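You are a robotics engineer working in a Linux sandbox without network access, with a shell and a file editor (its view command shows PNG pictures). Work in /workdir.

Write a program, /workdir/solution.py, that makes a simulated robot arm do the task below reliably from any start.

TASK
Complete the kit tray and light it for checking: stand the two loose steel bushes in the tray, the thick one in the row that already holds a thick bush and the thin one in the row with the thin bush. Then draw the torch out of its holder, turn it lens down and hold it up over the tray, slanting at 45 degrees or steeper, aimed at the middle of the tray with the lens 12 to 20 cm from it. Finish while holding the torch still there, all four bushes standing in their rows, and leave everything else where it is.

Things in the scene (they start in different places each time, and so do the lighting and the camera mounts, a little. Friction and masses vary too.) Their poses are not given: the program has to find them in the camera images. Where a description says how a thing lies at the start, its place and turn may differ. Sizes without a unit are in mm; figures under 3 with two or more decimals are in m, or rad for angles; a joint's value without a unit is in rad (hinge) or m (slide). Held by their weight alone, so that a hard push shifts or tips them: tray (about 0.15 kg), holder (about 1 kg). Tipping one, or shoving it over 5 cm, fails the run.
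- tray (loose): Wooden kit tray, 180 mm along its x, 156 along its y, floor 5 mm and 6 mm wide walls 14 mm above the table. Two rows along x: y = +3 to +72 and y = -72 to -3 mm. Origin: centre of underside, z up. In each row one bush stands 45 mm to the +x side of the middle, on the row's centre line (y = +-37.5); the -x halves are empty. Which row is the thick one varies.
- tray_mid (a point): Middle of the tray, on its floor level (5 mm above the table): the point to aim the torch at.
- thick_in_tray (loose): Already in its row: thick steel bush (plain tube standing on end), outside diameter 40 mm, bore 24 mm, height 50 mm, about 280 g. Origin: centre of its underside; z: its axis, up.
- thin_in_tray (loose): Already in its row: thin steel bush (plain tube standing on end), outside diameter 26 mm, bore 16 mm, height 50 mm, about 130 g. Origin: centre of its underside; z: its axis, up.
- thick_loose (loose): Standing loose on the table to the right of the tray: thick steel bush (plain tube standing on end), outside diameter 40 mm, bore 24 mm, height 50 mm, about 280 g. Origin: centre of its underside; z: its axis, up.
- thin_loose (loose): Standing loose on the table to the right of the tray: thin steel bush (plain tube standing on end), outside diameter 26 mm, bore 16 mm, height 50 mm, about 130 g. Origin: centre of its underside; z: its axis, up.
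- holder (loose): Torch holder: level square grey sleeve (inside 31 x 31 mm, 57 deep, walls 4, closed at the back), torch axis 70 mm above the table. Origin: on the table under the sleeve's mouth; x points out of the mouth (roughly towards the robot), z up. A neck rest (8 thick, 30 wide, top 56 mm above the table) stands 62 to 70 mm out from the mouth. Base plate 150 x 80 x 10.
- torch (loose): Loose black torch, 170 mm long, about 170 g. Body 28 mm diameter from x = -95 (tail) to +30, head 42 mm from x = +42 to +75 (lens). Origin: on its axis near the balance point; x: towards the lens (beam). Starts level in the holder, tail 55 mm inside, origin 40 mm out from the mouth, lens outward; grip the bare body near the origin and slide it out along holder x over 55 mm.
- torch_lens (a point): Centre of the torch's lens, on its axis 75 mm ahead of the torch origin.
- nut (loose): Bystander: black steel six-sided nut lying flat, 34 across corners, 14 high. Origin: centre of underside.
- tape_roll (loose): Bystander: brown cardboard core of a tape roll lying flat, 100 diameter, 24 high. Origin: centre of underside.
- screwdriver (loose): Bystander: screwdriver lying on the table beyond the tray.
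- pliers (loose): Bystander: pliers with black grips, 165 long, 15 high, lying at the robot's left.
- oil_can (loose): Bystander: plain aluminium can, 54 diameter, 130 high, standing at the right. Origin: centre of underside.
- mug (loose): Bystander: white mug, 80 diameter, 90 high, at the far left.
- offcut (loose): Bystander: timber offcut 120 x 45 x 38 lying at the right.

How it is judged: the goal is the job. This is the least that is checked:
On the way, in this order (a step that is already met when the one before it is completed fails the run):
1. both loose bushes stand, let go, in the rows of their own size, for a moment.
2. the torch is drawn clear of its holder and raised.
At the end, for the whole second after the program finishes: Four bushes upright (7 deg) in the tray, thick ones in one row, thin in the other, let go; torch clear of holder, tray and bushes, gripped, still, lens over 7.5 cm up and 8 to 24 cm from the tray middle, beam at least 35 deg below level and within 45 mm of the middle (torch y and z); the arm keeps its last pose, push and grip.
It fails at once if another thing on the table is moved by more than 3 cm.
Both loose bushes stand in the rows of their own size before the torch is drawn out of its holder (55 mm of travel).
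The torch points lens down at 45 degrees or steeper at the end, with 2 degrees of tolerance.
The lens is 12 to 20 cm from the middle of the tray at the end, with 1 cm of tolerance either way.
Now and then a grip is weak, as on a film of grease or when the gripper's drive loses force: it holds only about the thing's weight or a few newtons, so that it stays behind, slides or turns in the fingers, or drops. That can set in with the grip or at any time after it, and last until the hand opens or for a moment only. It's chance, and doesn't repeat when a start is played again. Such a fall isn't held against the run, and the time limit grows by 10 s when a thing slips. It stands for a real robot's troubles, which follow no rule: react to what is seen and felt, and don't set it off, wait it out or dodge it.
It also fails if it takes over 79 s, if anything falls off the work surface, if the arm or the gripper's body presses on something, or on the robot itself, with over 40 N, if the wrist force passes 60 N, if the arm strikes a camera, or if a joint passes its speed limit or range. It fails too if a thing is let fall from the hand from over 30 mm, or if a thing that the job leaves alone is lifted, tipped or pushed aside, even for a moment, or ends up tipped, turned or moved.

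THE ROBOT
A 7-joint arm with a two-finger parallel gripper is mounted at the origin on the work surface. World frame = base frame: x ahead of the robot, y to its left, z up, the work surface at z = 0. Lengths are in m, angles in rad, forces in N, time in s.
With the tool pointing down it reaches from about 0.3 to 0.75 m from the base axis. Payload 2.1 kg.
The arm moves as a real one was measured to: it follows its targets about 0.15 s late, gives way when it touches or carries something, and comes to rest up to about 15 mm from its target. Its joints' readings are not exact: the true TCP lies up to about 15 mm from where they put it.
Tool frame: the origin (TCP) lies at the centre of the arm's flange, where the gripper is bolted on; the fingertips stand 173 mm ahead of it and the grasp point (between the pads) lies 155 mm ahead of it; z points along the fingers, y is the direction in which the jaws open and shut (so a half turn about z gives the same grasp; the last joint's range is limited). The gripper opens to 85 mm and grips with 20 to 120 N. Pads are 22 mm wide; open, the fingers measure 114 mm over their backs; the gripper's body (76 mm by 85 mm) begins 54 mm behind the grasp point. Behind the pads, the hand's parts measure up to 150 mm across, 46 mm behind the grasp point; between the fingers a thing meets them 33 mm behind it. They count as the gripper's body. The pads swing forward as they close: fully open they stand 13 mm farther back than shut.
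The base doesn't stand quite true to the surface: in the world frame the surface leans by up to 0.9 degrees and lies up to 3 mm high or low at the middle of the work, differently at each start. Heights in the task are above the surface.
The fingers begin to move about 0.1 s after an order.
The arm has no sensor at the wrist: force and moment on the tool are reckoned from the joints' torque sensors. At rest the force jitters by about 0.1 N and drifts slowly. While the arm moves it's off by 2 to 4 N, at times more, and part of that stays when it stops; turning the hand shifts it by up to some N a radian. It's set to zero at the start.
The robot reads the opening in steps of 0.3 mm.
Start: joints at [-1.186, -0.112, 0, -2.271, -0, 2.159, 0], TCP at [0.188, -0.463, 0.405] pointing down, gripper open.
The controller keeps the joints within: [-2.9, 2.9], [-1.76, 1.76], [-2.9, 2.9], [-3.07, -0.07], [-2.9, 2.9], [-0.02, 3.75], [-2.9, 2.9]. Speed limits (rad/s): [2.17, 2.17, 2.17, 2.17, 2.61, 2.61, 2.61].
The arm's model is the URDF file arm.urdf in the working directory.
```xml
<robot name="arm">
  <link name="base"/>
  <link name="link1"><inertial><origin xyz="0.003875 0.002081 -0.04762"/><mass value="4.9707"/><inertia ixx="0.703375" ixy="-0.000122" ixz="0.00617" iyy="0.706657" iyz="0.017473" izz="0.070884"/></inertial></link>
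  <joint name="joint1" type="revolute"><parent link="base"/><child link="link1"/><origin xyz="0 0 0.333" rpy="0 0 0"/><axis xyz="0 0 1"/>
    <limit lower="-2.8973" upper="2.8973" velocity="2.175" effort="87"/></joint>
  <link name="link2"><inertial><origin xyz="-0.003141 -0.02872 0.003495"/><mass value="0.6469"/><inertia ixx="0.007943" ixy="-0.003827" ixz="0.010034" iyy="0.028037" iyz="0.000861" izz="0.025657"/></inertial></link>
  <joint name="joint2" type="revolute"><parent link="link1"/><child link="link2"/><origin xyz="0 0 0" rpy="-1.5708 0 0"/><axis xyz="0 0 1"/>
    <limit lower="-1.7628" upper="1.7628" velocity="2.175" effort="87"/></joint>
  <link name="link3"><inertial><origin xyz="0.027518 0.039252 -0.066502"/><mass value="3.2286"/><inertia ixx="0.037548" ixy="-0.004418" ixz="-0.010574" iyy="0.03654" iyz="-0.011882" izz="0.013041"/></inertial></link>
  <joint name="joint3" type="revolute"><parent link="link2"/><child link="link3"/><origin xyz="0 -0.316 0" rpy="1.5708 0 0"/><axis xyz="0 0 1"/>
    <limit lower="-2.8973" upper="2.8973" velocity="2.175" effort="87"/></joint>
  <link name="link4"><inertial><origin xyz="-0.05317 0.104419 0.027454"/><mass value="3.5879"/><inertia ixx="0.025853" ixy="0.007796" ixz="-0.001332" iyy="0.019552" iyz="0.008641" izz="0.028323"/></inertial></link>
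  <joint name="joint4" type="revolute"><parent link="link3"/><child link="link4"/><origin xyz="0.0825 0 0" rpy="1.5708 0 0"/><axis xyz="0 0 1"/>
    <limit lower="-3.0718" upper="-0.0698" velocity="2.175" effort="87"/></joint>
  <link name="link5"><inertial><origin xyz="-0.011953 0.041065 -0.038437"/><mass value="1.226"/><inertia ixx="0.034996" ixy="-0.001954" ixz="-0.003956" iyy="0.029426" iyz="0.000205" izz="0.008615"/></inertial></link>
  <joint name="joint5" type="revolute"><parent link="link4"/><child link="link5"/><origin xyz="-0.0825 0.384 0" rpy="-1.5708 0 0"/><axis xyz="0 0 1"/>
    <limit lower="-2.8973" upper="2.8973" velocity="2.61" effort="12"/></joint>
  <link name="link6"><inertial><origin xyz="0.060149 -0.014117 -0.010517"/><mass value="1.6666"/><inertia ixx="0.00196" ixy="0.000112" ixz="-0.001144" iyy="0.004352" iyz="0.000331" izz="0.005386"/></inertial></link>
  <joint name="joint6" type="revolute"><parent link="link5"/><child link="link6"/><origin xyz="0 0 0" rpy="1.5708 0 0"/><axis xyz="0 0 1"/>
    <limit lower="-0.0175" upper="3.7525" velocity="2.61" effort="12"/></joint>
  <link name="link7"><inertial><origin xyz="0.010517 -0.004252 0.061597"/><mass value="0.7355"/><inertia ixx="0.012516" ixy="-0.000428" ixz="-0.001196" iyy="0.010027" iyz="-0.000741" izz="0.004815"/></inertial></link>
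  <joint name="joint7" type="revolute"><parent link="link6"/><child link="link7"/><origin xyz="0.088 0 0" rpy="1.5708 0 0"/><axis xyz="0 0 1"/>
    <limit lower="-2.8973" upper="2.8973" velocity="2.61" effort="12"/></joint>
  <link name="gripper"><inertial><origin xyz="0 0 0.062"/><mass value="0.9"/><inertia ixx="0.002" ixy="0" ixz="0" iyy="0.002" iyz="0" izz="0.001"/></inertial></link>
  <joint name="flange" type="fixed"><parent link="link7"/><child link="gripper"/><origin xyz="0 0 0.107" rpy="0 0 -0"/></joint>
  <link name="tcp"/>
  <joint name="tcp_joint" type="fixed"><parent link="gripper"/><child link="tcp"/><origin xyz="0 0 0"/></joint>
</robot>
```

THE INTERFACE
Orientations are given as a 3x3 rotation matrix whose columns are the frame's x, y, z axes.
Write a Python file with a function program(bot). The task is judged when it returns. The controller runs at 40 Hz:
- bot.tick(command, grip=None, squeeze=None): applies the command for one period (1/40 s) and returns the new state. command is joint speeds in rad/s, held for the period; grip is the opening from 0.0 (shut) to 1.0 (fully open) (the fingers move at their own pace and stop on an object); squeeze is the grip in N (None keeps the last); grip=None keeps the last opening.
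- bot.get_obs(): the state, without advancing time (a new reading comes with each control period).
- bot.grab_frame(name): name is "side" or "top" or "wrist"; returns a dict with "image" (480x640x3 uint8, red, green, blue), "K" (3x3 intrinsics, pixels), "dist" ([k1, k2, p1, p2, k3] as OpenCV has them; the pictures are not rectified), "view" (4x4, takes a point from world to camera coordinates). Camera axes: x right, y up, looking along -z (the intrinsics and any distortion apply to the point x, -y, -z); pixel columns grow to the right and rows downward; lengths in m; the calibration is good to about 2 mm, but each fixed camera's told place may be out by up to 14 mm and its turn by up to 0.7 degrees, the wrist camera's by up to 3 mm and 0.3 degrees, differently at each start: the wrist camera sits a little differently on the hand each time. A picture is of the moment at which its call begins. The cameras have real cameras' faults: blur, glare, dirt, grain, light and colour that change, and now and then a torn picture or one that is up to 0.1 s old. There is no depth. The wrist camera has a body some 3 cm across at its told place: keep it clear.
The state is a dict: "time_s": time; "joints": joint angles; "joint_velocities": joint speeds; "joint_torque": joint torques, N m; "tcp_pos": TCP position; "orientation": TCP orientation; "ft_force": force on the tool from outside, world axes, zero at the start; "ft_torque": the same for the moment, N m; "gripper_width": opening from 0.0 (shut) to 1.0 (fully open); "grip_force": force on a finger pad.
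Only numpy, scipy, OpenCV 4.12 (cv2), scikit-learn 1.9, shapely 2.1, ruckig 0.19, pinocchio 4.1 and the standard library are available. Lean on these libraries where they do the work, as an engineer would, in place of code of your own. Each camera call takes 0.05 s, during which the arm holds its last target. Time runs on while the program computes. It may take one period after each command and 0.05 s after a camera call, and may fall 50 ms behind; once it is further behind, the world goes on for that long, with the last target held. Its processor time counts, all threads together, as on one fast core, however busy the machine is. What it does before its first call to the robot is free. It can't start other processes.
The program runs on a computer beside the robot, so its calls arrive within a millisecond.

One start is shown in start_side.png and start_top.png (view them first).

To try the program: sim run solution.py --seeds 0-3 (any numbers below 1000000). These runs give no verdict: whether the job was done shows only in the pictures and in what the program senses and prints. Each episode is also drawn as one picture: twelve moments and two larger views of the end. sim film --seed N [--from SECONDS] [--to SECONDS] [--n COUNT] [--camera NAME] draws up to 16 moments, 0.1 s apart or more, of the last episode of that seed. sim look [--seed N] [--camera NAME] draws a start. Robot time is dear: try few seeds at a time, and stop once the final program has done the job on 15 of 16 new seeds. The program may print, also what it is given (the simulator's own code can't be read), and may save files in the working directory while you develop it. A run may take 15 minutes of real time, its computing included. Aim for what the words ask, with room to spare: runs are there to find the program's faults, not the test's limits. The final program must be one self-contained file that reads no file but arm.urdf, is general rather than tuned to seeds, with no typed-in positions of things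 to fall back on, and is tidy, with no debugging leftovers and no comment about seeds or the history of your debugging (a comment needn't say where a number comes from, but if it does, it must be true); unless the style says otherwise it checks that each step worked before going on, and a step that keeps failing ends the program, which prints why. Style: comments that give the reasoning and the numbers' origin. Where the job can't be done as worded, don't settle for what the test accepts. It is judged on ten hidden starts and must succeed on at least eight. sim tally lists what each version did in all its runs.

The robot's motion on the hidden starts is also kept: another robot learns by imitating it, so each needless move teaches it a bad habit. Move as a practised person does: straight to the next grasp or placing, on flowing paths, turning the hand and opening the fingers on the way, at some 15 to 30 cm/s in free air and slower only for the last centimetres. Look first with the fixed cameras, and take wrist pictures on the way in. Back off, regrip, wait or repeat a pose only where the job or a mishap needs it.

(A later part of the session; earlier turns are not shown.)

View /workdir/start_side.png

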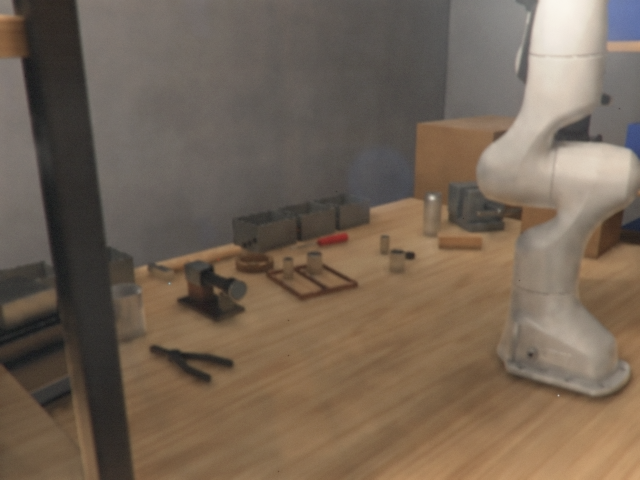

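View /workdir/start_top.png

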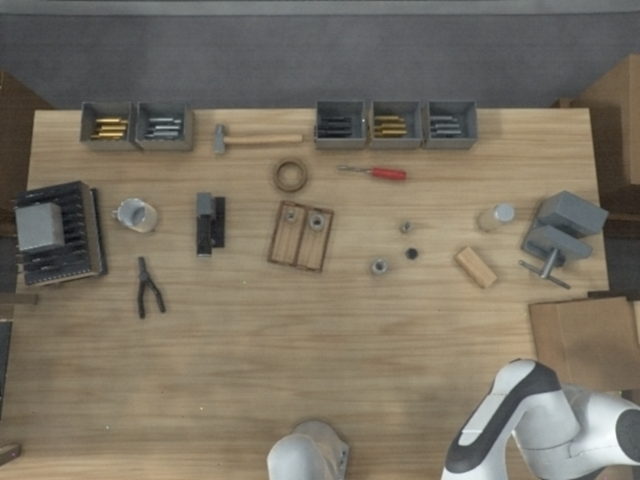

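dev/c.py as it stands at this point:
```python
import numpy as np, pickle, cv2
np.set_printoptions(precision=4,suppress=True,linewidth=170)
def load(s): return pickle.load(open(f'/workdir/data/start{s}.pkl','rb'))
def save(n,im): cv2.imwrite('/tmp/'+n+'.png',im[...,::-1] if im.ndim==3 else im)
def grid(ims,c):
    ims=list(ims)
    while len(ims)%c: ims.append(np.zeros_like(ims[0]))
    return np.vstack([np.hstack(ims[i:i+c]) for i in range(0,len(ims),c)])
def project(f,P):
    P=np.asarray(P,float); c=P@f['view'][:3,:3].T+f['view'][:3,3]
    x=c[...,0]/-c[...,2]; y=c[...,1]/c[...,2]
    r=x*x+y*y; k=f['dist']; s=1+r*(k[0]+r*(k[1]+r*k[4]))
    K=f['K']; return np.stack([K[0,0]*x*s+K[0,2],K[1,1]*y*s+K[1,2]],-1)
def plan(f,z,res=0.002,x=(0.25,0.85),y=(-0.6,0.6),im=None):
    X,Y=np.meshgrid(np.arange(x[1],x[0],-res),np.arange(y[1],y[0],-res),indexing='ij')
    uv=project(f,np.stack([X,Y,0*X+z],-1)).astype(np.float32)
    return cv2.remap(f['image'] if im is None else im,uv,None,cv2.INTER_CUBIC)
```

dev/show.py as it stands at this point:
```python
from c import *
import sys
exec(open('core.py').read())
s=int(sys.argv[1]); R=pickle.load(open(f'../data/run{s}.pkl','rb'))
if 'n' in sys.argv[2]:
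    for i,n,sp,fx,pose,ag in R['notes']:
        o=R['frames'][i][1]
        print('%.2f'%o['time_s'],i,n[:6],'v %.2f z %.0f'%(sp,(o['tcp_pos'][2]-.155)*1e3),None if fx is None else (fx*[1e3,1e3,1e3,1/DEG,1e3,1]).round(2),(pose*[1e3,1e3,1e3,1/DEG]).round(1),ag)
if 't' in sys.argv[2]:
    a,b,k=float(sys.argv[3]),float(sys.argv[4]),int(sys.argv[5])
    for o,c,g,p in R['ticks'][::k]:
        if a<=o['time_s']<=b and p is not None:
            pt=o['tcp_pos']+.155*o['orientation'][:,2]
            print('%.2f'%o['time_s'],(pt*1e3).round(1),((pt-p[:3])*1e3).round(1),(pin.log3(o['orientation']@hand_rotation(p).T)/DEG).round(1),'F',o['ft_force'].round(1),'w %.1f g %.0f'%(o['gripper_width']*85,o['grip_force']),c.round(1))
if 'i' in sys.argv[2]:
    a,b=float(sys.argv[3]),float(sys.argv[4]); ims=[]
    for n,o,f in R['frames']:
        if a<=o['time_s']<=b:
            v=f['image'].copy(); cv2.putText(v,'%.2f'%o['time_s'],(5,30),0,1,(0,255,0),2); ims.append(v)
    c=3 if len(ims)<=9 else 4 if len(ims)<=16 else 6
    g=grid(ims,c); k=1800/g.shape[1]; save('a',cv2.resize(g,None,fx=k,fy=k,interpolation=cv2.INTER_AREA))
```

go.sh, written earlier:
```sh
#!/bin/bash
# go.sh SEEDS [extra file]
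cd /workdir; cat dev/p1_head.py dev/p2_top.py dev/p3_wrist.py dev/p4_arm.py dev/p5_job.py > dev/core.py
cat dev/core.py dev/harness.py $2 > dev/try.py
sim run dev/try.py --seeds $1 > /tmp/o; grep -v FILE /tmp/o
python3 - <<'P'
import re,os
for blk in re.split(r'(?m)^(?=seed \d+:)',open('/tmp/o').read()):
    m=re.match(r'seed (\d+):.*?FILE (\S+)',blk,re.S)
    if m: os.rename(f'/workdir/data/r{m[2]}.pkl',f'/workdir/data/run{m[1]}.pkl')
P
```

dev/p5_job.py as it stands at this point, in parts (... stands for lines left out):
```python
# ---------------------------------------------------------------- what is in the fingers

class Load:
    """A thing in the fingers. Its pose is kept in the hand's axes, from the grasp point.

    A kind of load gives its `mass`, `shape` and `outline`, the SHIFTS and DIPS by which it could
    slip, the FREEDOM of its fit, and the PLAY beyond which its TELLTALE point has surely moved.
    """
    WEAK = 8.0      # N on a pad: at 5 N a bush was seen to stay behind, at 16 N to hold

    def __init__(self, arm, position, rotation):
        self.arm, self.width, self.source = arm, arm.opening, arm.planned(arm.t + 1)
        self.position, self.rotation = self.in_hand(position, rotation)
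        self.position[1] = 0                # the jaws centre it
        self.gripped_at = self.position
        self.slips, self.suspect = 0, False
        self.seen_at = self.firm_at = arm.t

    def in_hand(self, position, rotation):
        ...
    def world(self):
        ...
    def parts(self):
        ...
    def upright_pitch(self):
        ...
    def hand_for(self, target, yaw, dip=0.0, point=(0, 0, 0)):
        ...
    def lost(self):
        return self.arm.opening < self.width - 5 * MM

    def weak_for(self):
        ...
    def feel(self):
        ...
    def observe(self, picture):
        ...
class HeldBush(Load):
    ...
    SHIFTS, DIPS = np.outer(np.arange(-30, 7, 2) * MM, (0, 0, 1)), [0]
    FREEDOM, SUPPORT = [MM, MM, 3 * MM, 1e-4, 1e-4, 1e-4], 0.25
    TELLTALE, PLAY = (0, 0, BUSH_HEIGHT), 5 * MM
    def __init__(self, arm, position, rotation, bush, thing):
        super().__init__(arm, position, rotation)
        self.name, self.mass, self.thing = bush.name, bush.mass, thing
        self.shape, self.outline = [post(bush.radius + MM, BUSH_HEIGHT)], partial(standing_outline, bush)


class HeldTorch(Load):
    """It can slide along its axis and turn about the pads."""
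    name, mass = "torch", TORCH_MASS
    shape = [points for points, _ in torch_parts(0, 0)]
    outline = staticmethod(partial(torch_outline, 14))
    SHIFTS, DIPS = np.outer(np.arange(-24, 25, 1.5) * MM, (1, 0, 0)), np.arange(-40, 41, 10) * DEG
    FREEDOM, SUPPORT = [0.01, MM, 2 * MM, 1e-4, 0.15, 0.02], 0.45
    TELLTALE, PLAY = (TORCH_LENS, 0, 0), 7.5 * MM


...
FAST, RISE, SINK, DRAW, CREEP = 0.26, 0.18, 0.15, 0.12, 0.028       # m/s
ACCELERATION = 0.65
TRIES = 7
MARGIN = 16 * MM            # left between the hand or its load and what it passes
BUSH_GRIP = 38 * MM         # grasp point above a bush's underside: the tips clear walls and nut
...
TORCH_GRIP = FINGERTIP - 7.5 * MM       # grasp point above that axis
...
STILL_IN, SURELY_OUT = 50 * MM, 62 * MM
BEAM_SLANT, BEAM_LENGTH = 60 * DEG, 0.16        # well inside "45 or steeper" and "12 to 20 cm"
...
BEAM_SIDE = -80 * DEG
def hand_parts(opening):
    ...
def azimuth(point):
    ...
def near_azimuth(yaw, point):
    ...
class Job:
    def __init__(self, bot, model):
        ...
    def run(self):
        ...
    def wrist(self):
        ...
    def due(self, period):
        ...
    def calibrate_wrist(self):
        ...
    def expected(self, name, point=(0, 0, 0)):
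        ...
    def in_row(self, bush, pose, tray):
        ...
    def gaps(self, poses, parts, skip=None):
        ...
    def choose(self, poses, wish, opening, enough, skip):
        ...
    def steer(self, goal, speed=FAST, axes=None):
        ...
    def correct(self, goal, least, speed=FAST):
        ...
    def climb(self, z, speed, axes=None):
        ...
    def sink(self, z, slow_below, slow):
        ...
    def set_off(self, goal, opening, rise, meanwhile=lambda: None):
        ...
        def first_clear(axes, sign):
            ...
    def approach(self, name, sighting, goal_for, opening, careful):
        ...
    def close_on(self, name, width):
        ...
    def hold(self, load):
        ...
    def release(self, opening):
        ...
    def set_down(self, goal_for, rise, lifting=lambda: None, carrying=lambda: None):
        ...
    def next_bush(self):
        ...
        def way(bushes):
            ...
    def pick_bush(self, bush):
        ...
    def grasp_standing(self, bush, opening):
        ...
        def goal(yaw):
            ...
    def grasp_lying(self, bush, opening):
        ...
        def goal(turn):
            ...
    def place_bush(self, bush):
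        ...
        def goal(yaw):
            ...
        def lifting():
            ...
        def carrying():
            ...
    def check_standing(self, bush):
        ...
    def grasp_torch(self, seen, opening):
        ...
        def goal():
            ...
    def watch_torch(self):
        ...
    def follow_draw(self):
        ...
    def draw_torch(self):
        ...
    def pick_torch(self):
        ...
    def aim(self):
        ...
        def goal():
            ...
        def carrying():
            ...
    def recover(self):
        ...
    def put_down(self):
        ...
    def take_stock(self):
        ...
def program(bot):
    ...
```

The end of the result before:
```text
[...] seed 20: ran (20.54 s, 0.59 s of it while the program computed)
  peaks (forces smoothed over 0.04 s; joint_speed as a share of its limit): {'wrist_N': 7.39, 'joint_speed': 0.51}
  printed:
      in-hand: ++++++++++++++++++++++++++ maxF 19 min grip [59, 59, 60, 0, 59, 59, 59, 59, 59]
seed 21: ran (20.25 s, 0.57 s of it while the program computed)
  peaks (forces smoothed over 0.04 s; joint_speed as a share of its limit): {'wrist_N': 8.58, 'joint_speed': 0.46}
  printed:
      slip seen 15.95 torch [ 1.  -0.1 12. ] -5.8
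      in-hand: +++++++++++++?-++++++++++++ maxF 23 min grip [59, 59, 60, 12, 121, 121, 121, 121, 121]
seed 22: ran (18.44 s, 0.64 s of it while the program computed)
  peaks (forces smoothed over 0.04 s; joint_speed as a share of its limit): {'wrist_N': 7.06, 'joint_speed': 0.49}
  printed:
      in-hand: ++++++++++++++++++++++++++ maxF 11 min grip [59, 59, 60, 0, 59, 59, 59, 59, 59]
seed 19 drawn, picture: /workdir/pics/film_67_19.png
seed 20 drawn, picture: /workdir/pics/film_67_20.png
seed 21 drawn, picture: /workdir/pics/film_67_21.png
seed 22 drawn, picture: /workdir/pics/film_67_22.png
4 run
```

```bash
cd /workdir/dev; cat > t_f.py <<'E'
from c import *
import sys
for s in sys.argv[1:]:
    R=pickle.load(open(f'../data/run{s}.pkl','rb'))
    print(s,' '.join('%.2f:%s g%.0f'%(o['time_s'],o['ft_force'].round(0),o['grip_force']) for o,c,g,p in R['ticks'] if np.linalg.norm(o['ft_force'])>10))
E
python3 t_f.py 19 20 21 22 14 15 16 17 18 2 3 4 5; python3 show.py 21 t 14.9 16.4 1 | cut -c1-130; python3 show.py 21 n; python3 show.py 21 i 15 17.2
```

View /tmp/a.png

```text
19 3.10:[-1.  2. 12.] g25 11.82:[-2.  0. 10.] g63
20 3.22:[-6. -3.  9.] g19 5.99:[-7. -4.  9.] g60 6.02:[-6. -4.  9.] g60 6.09:[-7. -3.  9.] g60 9.07:[-8. -1. 17.] g22 11.84:[-10.  -5.  12.] g61 11.92:[-8. -5.  7.] g61 11.94:[-8. -4.  6.] g61 12.97:[-8. -7.  0.] g0 13.69:[-6. -9.  1.] g0 13.94:[-7. -8.  0.] g0 13.97:[-6. -8.  2.] g0 13.99:[-6. -9.  1.] g0 14.57:[-5. -9.  2.] g0 14.87:[-6. -8.  2.] g0 15.12:[-6. -8.  2.] g0 15.29:[-5. -8.  2.] g0 15.52:[-7. -8.  5.] g62 15.54:[-6. -8.  1.] g59 16.34:[-5. -9. -1.] g59 16.42:[-5. -9. -1.] g59 16.52:[-6. -9. -2.] g59 16.54:[-5. -9. -2.] g59 16.59:[-5. -8. -2.] g59 19.02:[  3.   2. -10.] g59
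21 3.85:[-2.  2. 10.] g28 6.33:[-5.  3. 18.] g61 9.18:[-4.  6. 22.] g25 11.40:[-5.  2. 13.] g62
22 5.37:[-0. -0. 10.] g60 10.17:[-2. -1. 11.] g62
14 12.28:[-3. -3. 14.] g60
15 3.11:[-3.  2. 11.] g21 6.06:[-7. -1. 13.] g60 6.16:[-5.  1.  9.] g60 9.23:[-5.  2. 17.] g18 11.78:[-5. -2. 14.] g62 11.88:[-4. -1. 10.] g61
16 3.01:[ 1.  1. 10.] g13 5.21:[-5.  5. 24.] g63 8.06:[ 2.  2. 10.] g26 10.63:[ 2.  3. 10.] g60
17 10.95:[-6. -0. 15.] g61 11.03:[-4.  0. 11.] g60
18 10.01:[-3. -4. 17.] g22 13.31:[-5. -6. 13.] g62
2 3.03:[-3.  1. 11.] g14 5.26:[-5. -1. 13.] g62 10.03:[-5.  3. 18.] g61
3 6.94:[-8. -1. 13.] g62 7.02:[-7. -2. 10.] g62
4 3.62:[ 1. -3. 10.] g15 6.30:[ 0. -3. 11.] g62 12.70:[-2. -5. 24.] g62
5 3.09:[-4. -1. 12.] g17 6.09:[-6. -4. 15.] g62 17.74:[ 0.  3. -9.] g30 17.97:[ 1.  5. -9.] g30 17.99:[ 3.  4. -9.] g30
14.90 [503.8 297.6  87.6] [-0.4  0.6  0.4] [-0.1  0.1 -0.4] F [-1.3  1.5  1.1] w 28.6 g 0 [ 0. -0.  0. -0. -0. -0.  0.]
14.93 [503.8 297.6  87.8] [-0.3  0.7  0.5] [-0.1  0.1 -0.4] F [-3.3  0.8  4. ] w 25.6 g 61 [-0. -0. -0.  0.  0. -0.  0.]
14.95 [503.9 297.7  88. ] [-0.2  0.7  0.8] [-0.1  0.1 -0.4] F [-2.3  1.3  0.4] w 25.6 g 59 [ 0.1 -0.6 -0.  -0.4 -0.  -0.1  0.1]
15.03 [503.9 297.7  88. ] [-0.2  0.7  0.7] [-0.1  0.1 -0.4] F [-1.7  1.3  1. ] w 25.6 g 59 [ 0.1 -0.4 -0.  -0.7 -0.   0.3  0.2]
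15.05 [503.9 297.7  88. ] [-0.2  0.7  0.7] [-0.1  0.1 -0.4] F [-1.6  1.4  0.4] w 25.6 g 59 [ 0.1 -0.3 -0.  -0.5 -0.   0.4  0.2]
15.07 [503.9 297.7  88. ] [0.  0.7 0.5] [-0.1  0.1 -0.4] F [-1.8  1.1  0. ] w 25.6 g 59 [ 0.1 -0.3 -0.  -0.5 -0.   0.4  0.2]
15.10 [503.8 297.6  88. ] [0.3 0.7 0.2] [-0.1  0.1 -0.4] F [-1.2  1.9  1. ] w 25.6 g 59 [ 0.1 -0.4 -0.  -0.6 -0.   0.3  0.2]
15.12 [503.6 297.4  88. ] [ 0.7  0.6 -0. ] [-0.1  0.1 -0.4] F [0.4 1.9 1. ] w 25.6 g 59 [ 0.1 -0.4 -0.  -0.5 -0.   0.3  0.2]
15.15 [503.  297.1  88. ] [ 1.   0.4 -0.2] [-0.1  0.2 -0.4] F [0.4 1.9 1.8] w 25.6 g 60 [ 0.1 -0.3 -0.  -0.4 -0.   0.2  0.1]
15.18 [502.1 296.8  88. ] [ 1.4  0.1 -0.3] [-0.1  0.2 -0.4] F [1.2 1.6 0.6] w 25.6 g 60 [ 0.2 -0.5 -0.  -0.8  0.   0.4  0.2]
15.25 [496.9 295.6  87.9] [ 2.3 -0.6 -0.3] [-0.1  0.1 -0.3] F [ 2.8  3.4 -1.8] w 26.9 g 21 [ 0.2 -0.4 -0.  -0.7  0.   0.3  0.2]
15.28 [494.3 295.3  87.8] [ 2.3 -0.6 -0.4] [-0.   0.  -0.1] F [ 1.7  2.2 -1.3] w 27.3 g 12 [ 0.1 -0.2 -0.  -0.3  0.   0.1  0.1]
15.30 [491.6 295.1  87.8] [ 2.4 -0.5 -0.4] [ 0. -0. -0.] F [1.2 2.2 0.2] w 27.3 g 12 [ 0.1 -0.2 -0.  -0.4  0.   0.1  0.1]
15.32 [488.7 295.   87.9] [ 2.4 -0.4 -0.3] [ 0.  -0.   0.1] F [1.8 2.2 0.1] w 27.3 g 12 [ 0.1 -0.2 -0.  -0.4  0.   0.1  0.1]
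15.35 [485.6 294.7  87.9] [ 2.2 -0.4 -0.3] [ 0.  -0.   0.3] F [ 1.1  1.8 -1.4] w 27.3 g 11 [ 0.1 -0.2 -0.  -0.4  0.   0.1  0.1]
15.38 [482.3 294.4  88. ] [ 2.  -0.5 -0.3] [ 0.  -0.   0.4] F [ 0.4  0.3 -0.5] w 27.3 g 11 [ 0.1 -0.2 -0.  -0.4  0.   0.1  0.1]
15.40 [479.1 294.1  88. ] [ 1.7 -0.5 -0.3] [-0.  -0.   0.5] F [ 0.7  1.2 -1. ] w 27.3 g 11 [ 0.2 -0.5 -0.  -0.7  0.   0.3  0.2]
15.47 [469.2 293.2  88.1] [ 0.8 -0.7 -0.2] [-0.   0.   0.6] F [2.6 1.9 0.7] w 27.3 g 11 [ 0.2 -0.5 -0.  -0.7  0.   0.3  0.2]
15.50 [465.9 292.9  88.1] [ 0.5 -0.7 -0.1] [-0.   0.   0.6] F [ 0.2  1.6 -1. ] w 27.3 g 11 [ 0.1 -0.2 -0.  -0.4  0.   0.1  0.1]
15.53 [462.8 292.6  88.2] [ 0.3 -0.7 -0. ] [-0.   0.   0.6] F [-1.8  1.3 -1.8] w 27.3 g 11 [ 0.1 -0.2 -0.  -0.4  0.   0.1  0.1]
15.55 [459.8 292.4  88.3] [ 0.3 -0.6  0.1] [-0.   0.   0.6] F [ 0.6  1.4 -0.1] w 27.3 g 11 [ 0.1 -0.2 -0.  -0.4  0.   0.1  0.1]
15.57 [456.9 292.1  88.4] [ 0.4 -0.6  0.2] [-0.  -0.   0.6] F [ 1.4  1.1 -0.1] w 27.3 g 10 [ 0.1 -0.2 -0.  -0.4  0.   0.1  0.1]
15.60 [454.  291.9  88.5] [ 0.5 -0.6  0.2] [-0.  -0.   0.6] F [-0.3  1.1 -1.1] w 27.3 g 10 [ 0.1 -0.2 -0.  -0.4 -0.   0.1  0.1]
15.62 [451.1 291.6  88.5] [ 0.6 -0.6  0.3] [ 0.  -0.   0.6] F [-0.1  0.7 -0.7] w 27.3 g 10 [ 0.2 -0.4 -0.  -0.7  0.   0.2  0.2]
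15.70 [442.3 290.9  88.5] [ 0.8 -0.6  0.3] [ 0.  -0.1  0.6] F [1.9 0.3 1.5] w 23.6 g 122 [ 0.1 -0.2  0.  -0.4  0.   0.1  0.1]
15.72 [439.5 290.7  88.6] [ 0.9 -0.5  0.4] [ 0.  -0.1  0.6] F [0.7 1.6 0.2] w 23.6 g 121 [ 0.1 -0.1  0.  -0.1  0.   0.   0.1]
15.75 [436.6 290.3  88.7] [ 0.9 -0.6  0.4] [ 0.  -0.1  0.6] F [ 0.1  1.3 -0.9] w 23.6 g 121 [ 0.  -0.1  0.  -0.1  0.  -0.1  0.1]
15.78 [433.7 290.   88.6] [ 0.9 -0.7  0.4] [ 0.  -0.1  0.6] F [ 0.8  1.2 -1.8] w 23.6 g 121 [ 0.  -0.1  0.  -0.   0.  -0.1  0. ]
15.80 [430.9 289.6  88.5] [ 0.8 -0.9  0.2] [-0.  -0.   0.6] F [-0.7  1.1  0.3] w 23.6 g 121 [-0.  -0.1  0.   0.   0.  -0.2  0. ]
15.82 [428.4 289.2  88.3] [ 0.7 -1.   0.1] [-0.   0.   0.6] F [ 1.   0.7 -0.3] w 23.6 g 121 [ 0.  -0.2  0.   0.   0.  -0.4  0. ]
15.85 [426.  288.9  88.2] [ 3.9 -0.9 -0.1] [-0.   0.   0.6] F [-0.6  0.8 -1.3] w 23.6 g 121 [-0.1 -0.6  0.1  0.  -0.4 -1.   0.5]
15.93 [421.4 288.3  89. ] [ 0.3 -1.4 -0.5] [-0.1  0.1  0.5] F [-1.2  2.3 -4.1] w 23.6 g 121 [-0.3 -0.6  0.2  0.2 -0.5 -1.1  0.7]
15.95 [420.9 288.3  90. ] [ 0.5 -1.3 -0.5] [-0.   0.   0.5] F [ 0.3  1.8 -3.5] w 23.6 g 121 [-0.3 -0.7  0.1  0.1 -0.7 -1.2  1.2]
16.02 [421.5 288.5  94.8] [ 1.2  0.1 -0.8] [ 0.3 -0.2  0.3] F [ 0.9  3.  -3.1] w 23.6 g 121 [-0.3 -0.9  0.1  0.  -0.9 -1.4  1.5]
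16.05 [421.8 288.1  97.1] [ 1.2  0.6 -0.9] [ 0.3 -0.3  0.2] F [-0.5  1.3 -3.8] w 23.6 g 121 [-0.2 -0.3  0.1  0.2 -0.5 -0.8  0.8]
16.07 [422.  287.5  99.8] [ 1.   1.1 -1.1] [ 0.4 -0.3  0.2] F [-0.2  1.3 -2.6] w 23.6 g 121 [-0.2 -0.3  0.   0.1 -0.5 -0.7  0.9]
16.10 [422.1 286.6 102.8] [ 0.6  1.8 -1.5] [ 0.5 -0.3  0.2] F [-0.3  2.3 -2.6] w 23.6 g 121 [-0.2 -0.4  0.   0.1 -0.5 -0.8  1. ]
16.12 [422.  284.9 106. ] [ 0.1  2.1 -1.9] [ 0.5 -0.3  0.3] F [ 0.3  2.8 -4.3] w 23.6 g 121 [-0.2 -0.4  0.   0.1 -0.6 -0.8  1. ]
16.15 [422.  282.6 109.6] [-0.4  2.2 -2.3] [ 0.5 -0.3  0.3] F [-2.5  3.9 -3.7] w 23.6 g 121 [-0.2 -0.4  0.   0.1 -0.6 -0.8  1.1]
16.18 [421.9 279.8 113.5] [-0.9  2.1 -2.5] [ 0.4 -0.2  0.2] F [-0.3  3.1 -3.6] w 23.6 g 121 [-0.5 -0.9  0.  -0.  -1.1 -1.4  2. ]
16.25 [422.9 267.9 127.1] [-1.3  0.9 -2.3] [ 0.1 -0.1  0.1] F [-1.7  3.8 -3.7] w 23.6 g 121 [-0.5 -1.   0.  -0.1 -1.  -1.3  2. ]
16.27 [423.4 262.6 132. ] [-1.2  0.1 -1.8] [-0. -0. -0.] F [ 0.3  1.9 -2.7] w 23.6 g 121 [-0.3 -0.5  0.  -0.1 -0.5 -0.6  1. ]
16.30 [424.2 257.4 137. ] [-0.9 -0.3 -1.3] [-0. -0.  0.] F [-0.3  0.4 -2.1] w 23.6 g 121 [-0.3 -0.5  0.  -0.1 -0.5 -0.6  0.9]
16.32 [425.  252.3 141.9] [-0.5 -0.3 -0.9] [ 0.1 -0.   0.1] F [ 0.4  2.7 -2.7] w 23.6 g 121 [-0.3 -0.5  0.  -0.1 -0.5 -0.6  0.9]
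16.35 [425.7 246.6 146.7] [-0.3 -0.4 -0.6] [ 0.1 -0.   0.2] F [-0.5  3.1 -2.1] w 23.6 g 121 [-0.2 -0.4  0.  -0.  -0.5 -0.7  0.9]
16.38 [426.3 240.6 151.6] [-0.1 -0.6 -0.3] [ 0.1 -0.   0.2] F [-1.6  2.1 -1.9] w 23.6 g 121 [-0.2 -0.4  0.   0.  -0.5 -0.7  0.9]
16.40 [427.  234.3 156.4] [ 0.1 -0.8  0. ] [ 0.1 -0.   0.2] F [-0.2  2.9 -2.6] w 23.6 g 121 [-0.5 -0.7  0.   0.1 -1.  -1.4  1.7]
2.52 4 standi v 0.30 z 159 None [ 578. -267.    0.    0.] 0
2.67 5 standi v 0.25 z 136 [ 572.48 -290.01    1.55    0.      9.23    0.81] [ 572.5 -290.     1.5    0. ] 1
2.83 6 standi v 0.15 z 115 [ 572.64 -287.87    5.26    0.      6.79    0.85] [ 572.8 -288.8    3.4    0. ] 2
2.98 7 standi v 0.09 z 101 [ 573.53 -288.23    2.55    0.      4.22    0.88] [ 573.5 -288.5    2.5    0. ] 3
3.12 8 standi v 0.13 z 86 [ 572.21 -286.27    6.3     0.      4.37    0.89] [ 573.  -287.8    3.8    0. ] 4
5.00 9 tray_o v 0.26 z 111 [450.61 -66.34   9.3  -13.57   4.34   0.85] [450.6 -66.3   9.3 -13.6] 1
5.20 10 tray_o v 0.24 z 111 [452.61 -65.41   8.39 -13.39   3.41   0.84] [452.2 -65.9   8.2 -13.5] 2
5.40 11 tray_o v 0.20 z 102 [453.45 -64.16   9.49 -13.42   3.11   0.8 ] [452.2 -64.7   8.6 -13.4] 3
5.60 12 tray_o v 0.13 z 77 [454.16 -63.     9.41 -13.44   2.39   0.73] [452.8 -64.1   8.6 -13.4] 4
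5.80 13 tray_o v 0.05 z 60 [454.5  -62.71   9.05 -13.34   1.86   0.59] [453.3 -63.9   8.7 -13.4] 5
6.83 14 standi v 0.14 z 57 [397.93 -91.01  11.18  -0.     3.88   0.79] [397.9 -91.   11.2  -0. ] 1
7.67 15 standi v 0.26 z 147 [ 495.19 -239.09    3.74   -0.     10.51    0.84] [ 495.2 -239.1    3.7   -0. ] 1
7.83 16 standi v 0.19 z 143 [ 495.07 -240.88    3.84   -0.      6.64    0.88] [ 495.  -240.1    4.1   -0. ] 2
7.97 17 standi v 0.15 z 130 [ 493.94 -240.53    5.63   -0.      4.56    0.94] [ 494.5 -240.2    5.1   -0. ] 3
8.12 18 standi v 0.14 z 110 [ 493.62 -240.22    5.61   -0.      3.35    0.92] [ 494.1 -240.1    5.5   -0. ] 4
8.28 19 standi v 0.12 z 90 [ 494.32 -241.1     3.72   -0.      3.31    0.71] [ 494.3 -240.5    4.8   -0. ] 5
8.43 20 standi v 0.10 z 72 [ 493.44 -240.21    5.91   -0.      3.23    0.77] [ 494.1 -240.4    5.1   -0. ] 6
10.20 21 tray_o v 0.24 z 114 [452.58 -65.64   6.65 -13.67   3.92   0.82] [452.6 -65.6   6.6 -13.7] 1
10.40 22 tray_o v 0.24 z 113 [454.   -64.92   7.15 -13.53   3.87   0.82] [453.3 -65.5   6.9 -13.6] 2
10.60 23 tray_o v 0.19 z 104 [455.25 -63.02   8.78 -13.46   3.55   0.8 ] [453.8 -64.3   7.4 -13.5] 3
10.80 24 tray_o v 0.14 z 78 [455.98 -61.68   9.78 -13.43   2.87   0.74] [454.2 -63.1   7.9 -13.5] 4
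11.90 25 standi v 0.14 z 59 [417.19 -17.66  11.05  -0.     3.19   0.78] [417.2 -17.7  11.1  -0. ] 1
13.32 26 holder v 0.26 z 189 [504.26 299.02  75.99 182.85   8.55   0.67] [504.3 299.   76.  182.9] 1
13.47 27 holder v 0.20 z 185 [504.62 297.77  77.02 182.84   3.5    0.67] [504.4 298.2  77.2 182.8] 2
13.62 28 holder v 0.16 z 169 [504.56 296.16  76.42 185.3    2.78   0.69] [504.4 296.9  76.8 184.3] 3
13.78 29 holder v 0.12 z 150 [504.34 296.83  76.65 185.24   2.29   0.68] [504.4 296.9  76.8 184.7] 4
13.93 30 holder v 0.07 z 136 [503.97 297.07  77.28 185.26   1.88   0.71] [504.3 296.9  76.9 184.9] 5
14.07 31 holder v 0.08 z 125 [503.74 297.03  76.87 185.23   1.89   0.72] [504.1 297.   76.9 185. ] 6
```

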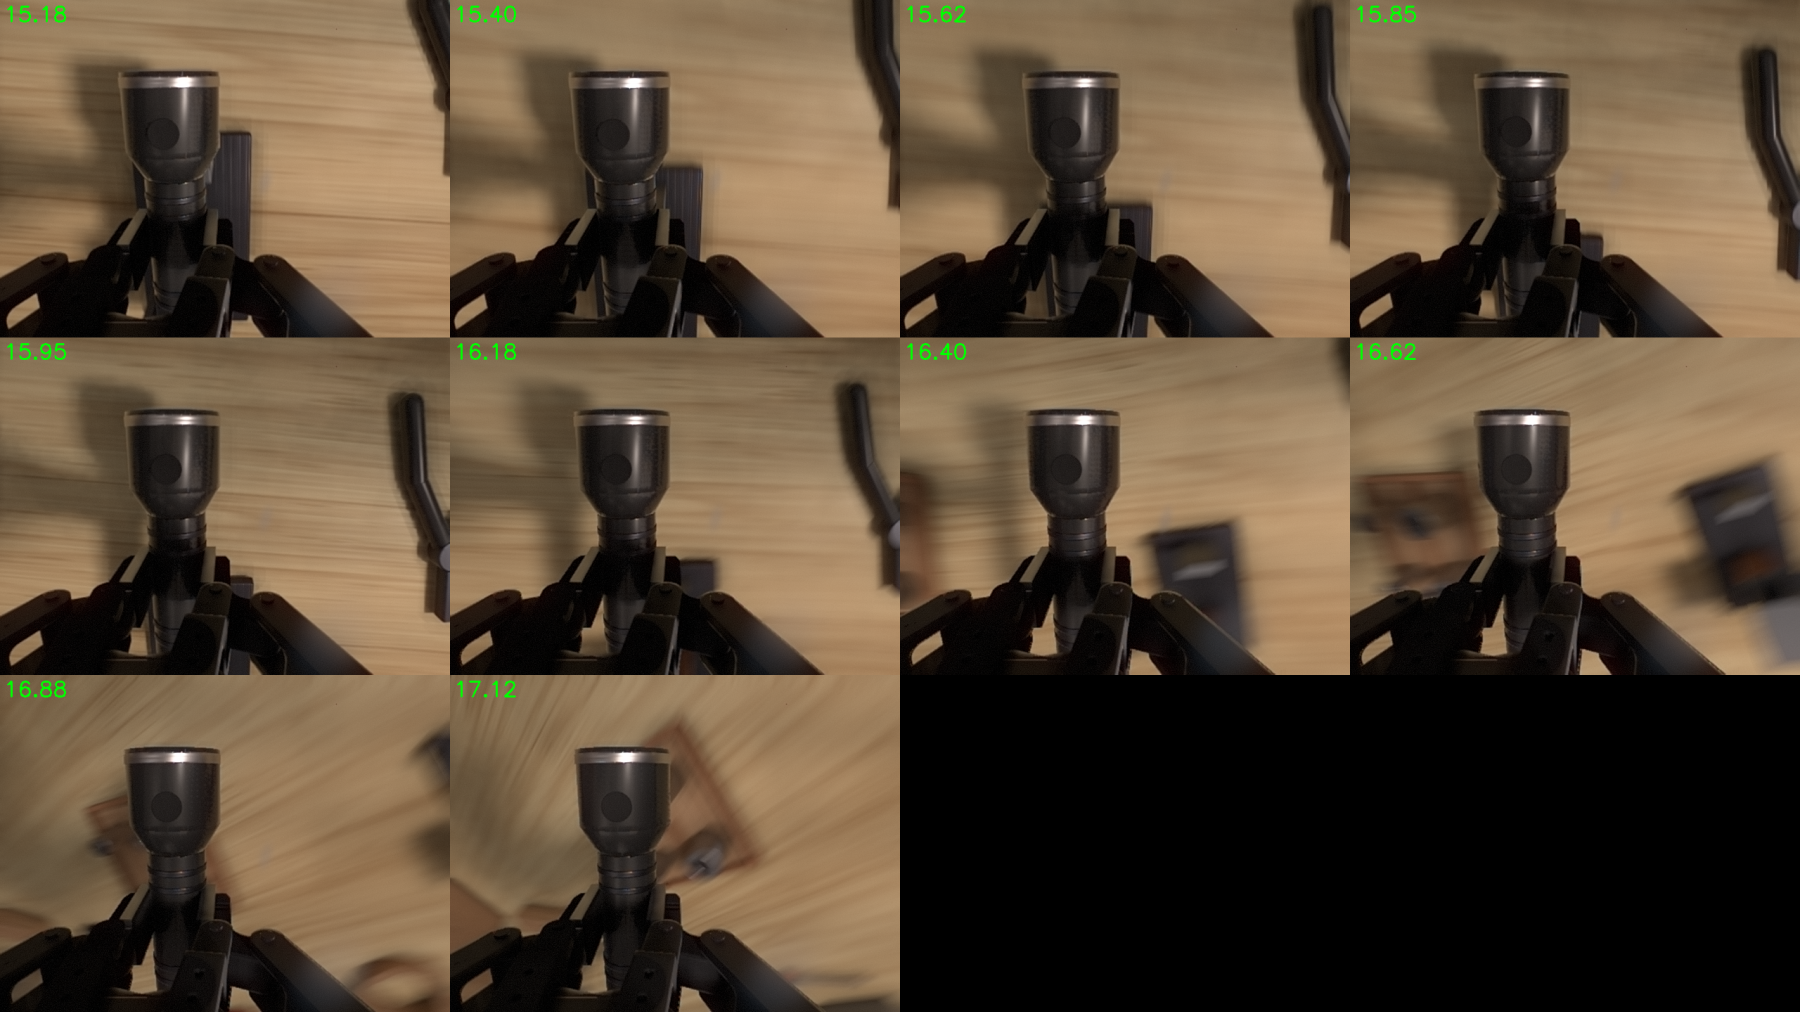

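```bash
cd /workdir/dev; python3 - <<'E'
s=open('p5_job.py').read()
s=s.replace('''        self.arm, self.width, self.source = arm, arm.opening, arm.planned(arm.t + 1)
''','''        self.arm, self.source = arm, arm.planned(arm.t + 1)     # the hand's pose at the grasp
''')
s=s.replace('''        return self.arm.opening < self.width - 5 * MM
''','''        """The opening reads up to 4.5 mm under the true width at full squeeze."""
        return self.arm.opening < self.width - 7 * MM
''')
s=s.replace('''        self.name, self.mass, self.thing = bush.name, bush.mass, thing
''','''        self.name, self.mass, self.width, self.thing = bush.name, bush.mass, 2 * bush.radius, thing
''')
s=s.replace('''    name, mass = "torch", TORCH_MASS
''','''    name, mass, width = "torch", TORCH_MASS, 2 * TORCH_RADIUS
''')
s=s.replace("A kind of load gives its `mass`, `shape` and `outline`,","A kind of load gives its name, mass, width, shape and outline,")
open('p5_job.py','w').write(s)
E
cat > x_fault.py <<'E'

# fault injection: {grip number: (kind, delay[, ticks, extra mm])}
_F=eval(open('/workdir/dev/faults').read()); _tick=_Rec.tick; _S=dict(n=0,t0=None,k=0)
def _fake(o):
    f=_F.get(_S['n'])
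    if f and f[0]=='weak' and _S['t0'] is not None and o['time_s']>_S['t0']+f[1]: o=dict(o,grip_force=min(o['grip_force'],4.0))
    return o
def _t(s,c,grip=None,squeeze=None):
    o=s.b.get_obs()
    if grip>0: _S['t0']=None
    elif _S['t0'] is None and o['grip_force']>40: _S.update(n=_S['n']+1,t0=o['time_s'],w=o['gripper_width'],k=0); print('  grip',_S['n'],'%.2f'%o['time_s'],'w %.1f'%(o['gripper_width']*85))
    f=_F.get(_S['n'])
    if f and f[0]=='drop' and _S['t0'] is not None and o['time_s']>_S['t0']+f[1] and _S['k']<(f[2] if len(f)>2 else 9):
        _S['k']+=1; grip=_S['w']+(f[3] if len(f)>3 else 6)/85
    return _fake(_tick(s,c,grip,squeeze))
_Rec.tick=_t; _Rec.get_obs=lambda s:_fake(s.b.get_obs())
E
fault(){ echo "$2" > faults; ./go.sh $1 dev/x_fault.py; cp ../data/run$1.pkl ../data/drop/f$1.pkl; }
fault 12 "{1:('weak',0.15),3:('drop',0.62),5:('weak',0.2),6:('weak',1.6)}"
fault 14 "{1:('drop',0.0,16),4:('drop',0.72)}"
```

```text
seed 12: stopped at 38.57 s: the program stopped with an error, or used up its computing time (38.57 s, 0.87 s of it while the program computed)
  peaks (forces smoothed over 0.04 s; joint_speed as a share of its limit): {'wrist_N': 19.79, 'joint_speed': 0.91}
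  printed:
    Traceback (most recent call last):
      File "/workdir/dev/try.py", line 1518, in program
    OSError: [Errno 27] File too large
      grip 1 3.13 w 24.6
    At 3.4 s the grip on the thin bush was too weak.
      grip 2 6.08 w 24.3
      grip 3 12.26 w 37.8
    At 13.3 s the thick bush slipped from the fingers.
      grip 4 19.94 w 37.8
      grip 5 27.17 w 25.6
    At 27.4 s the grip on the torch was too weak to draw it.
      grip 6 30.04 w 26.6
    At 32.0 s the torch would not stay put in the fingers.
      grip 7 35.97 w 25.9
      in-hand: +++++++++++++++++++++++++++++++ maxF 32 min grip [59, 59, 61, 60, 38, 37, 37, 59, 59, 59]
seed 12 drawn, picture: /workdir/pics/film_68_12.png
1 run
seed 14: ran (25.48 s, 0.93 s of it while the program computed)
  peaks (forces smoothed over 0.04 s; joint_speed as a share of its limit): {'wrist_N': 7.06, 'joint_speed': 0.4}
  printed:
      grip 1 3.31 w 24.6
    At 3.5 s the grip on the thin bush was too weak.
    At 3.9 s the thin bush slipped from the fingers.
      grip 2 5.53 w 24.6
      grip 3 11.26 w 38.1
      grip 4 18.33 w 25.6
      slip seen 19.21 torch [ 0.4  0.1 10.6] -5.8
    At 19.5 s the torch would not stay put in the fingers.
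    At 19.6 s the torch slipped from the fingers.
    Stopped: the torch is out of reach.
      in-hand: +++++++++++++?-- maxF 17 min grip [59, 59, 35, 0, 42]
seed 14 drawn, picture: /workdir/pics/film_69_14.png
1 run
```

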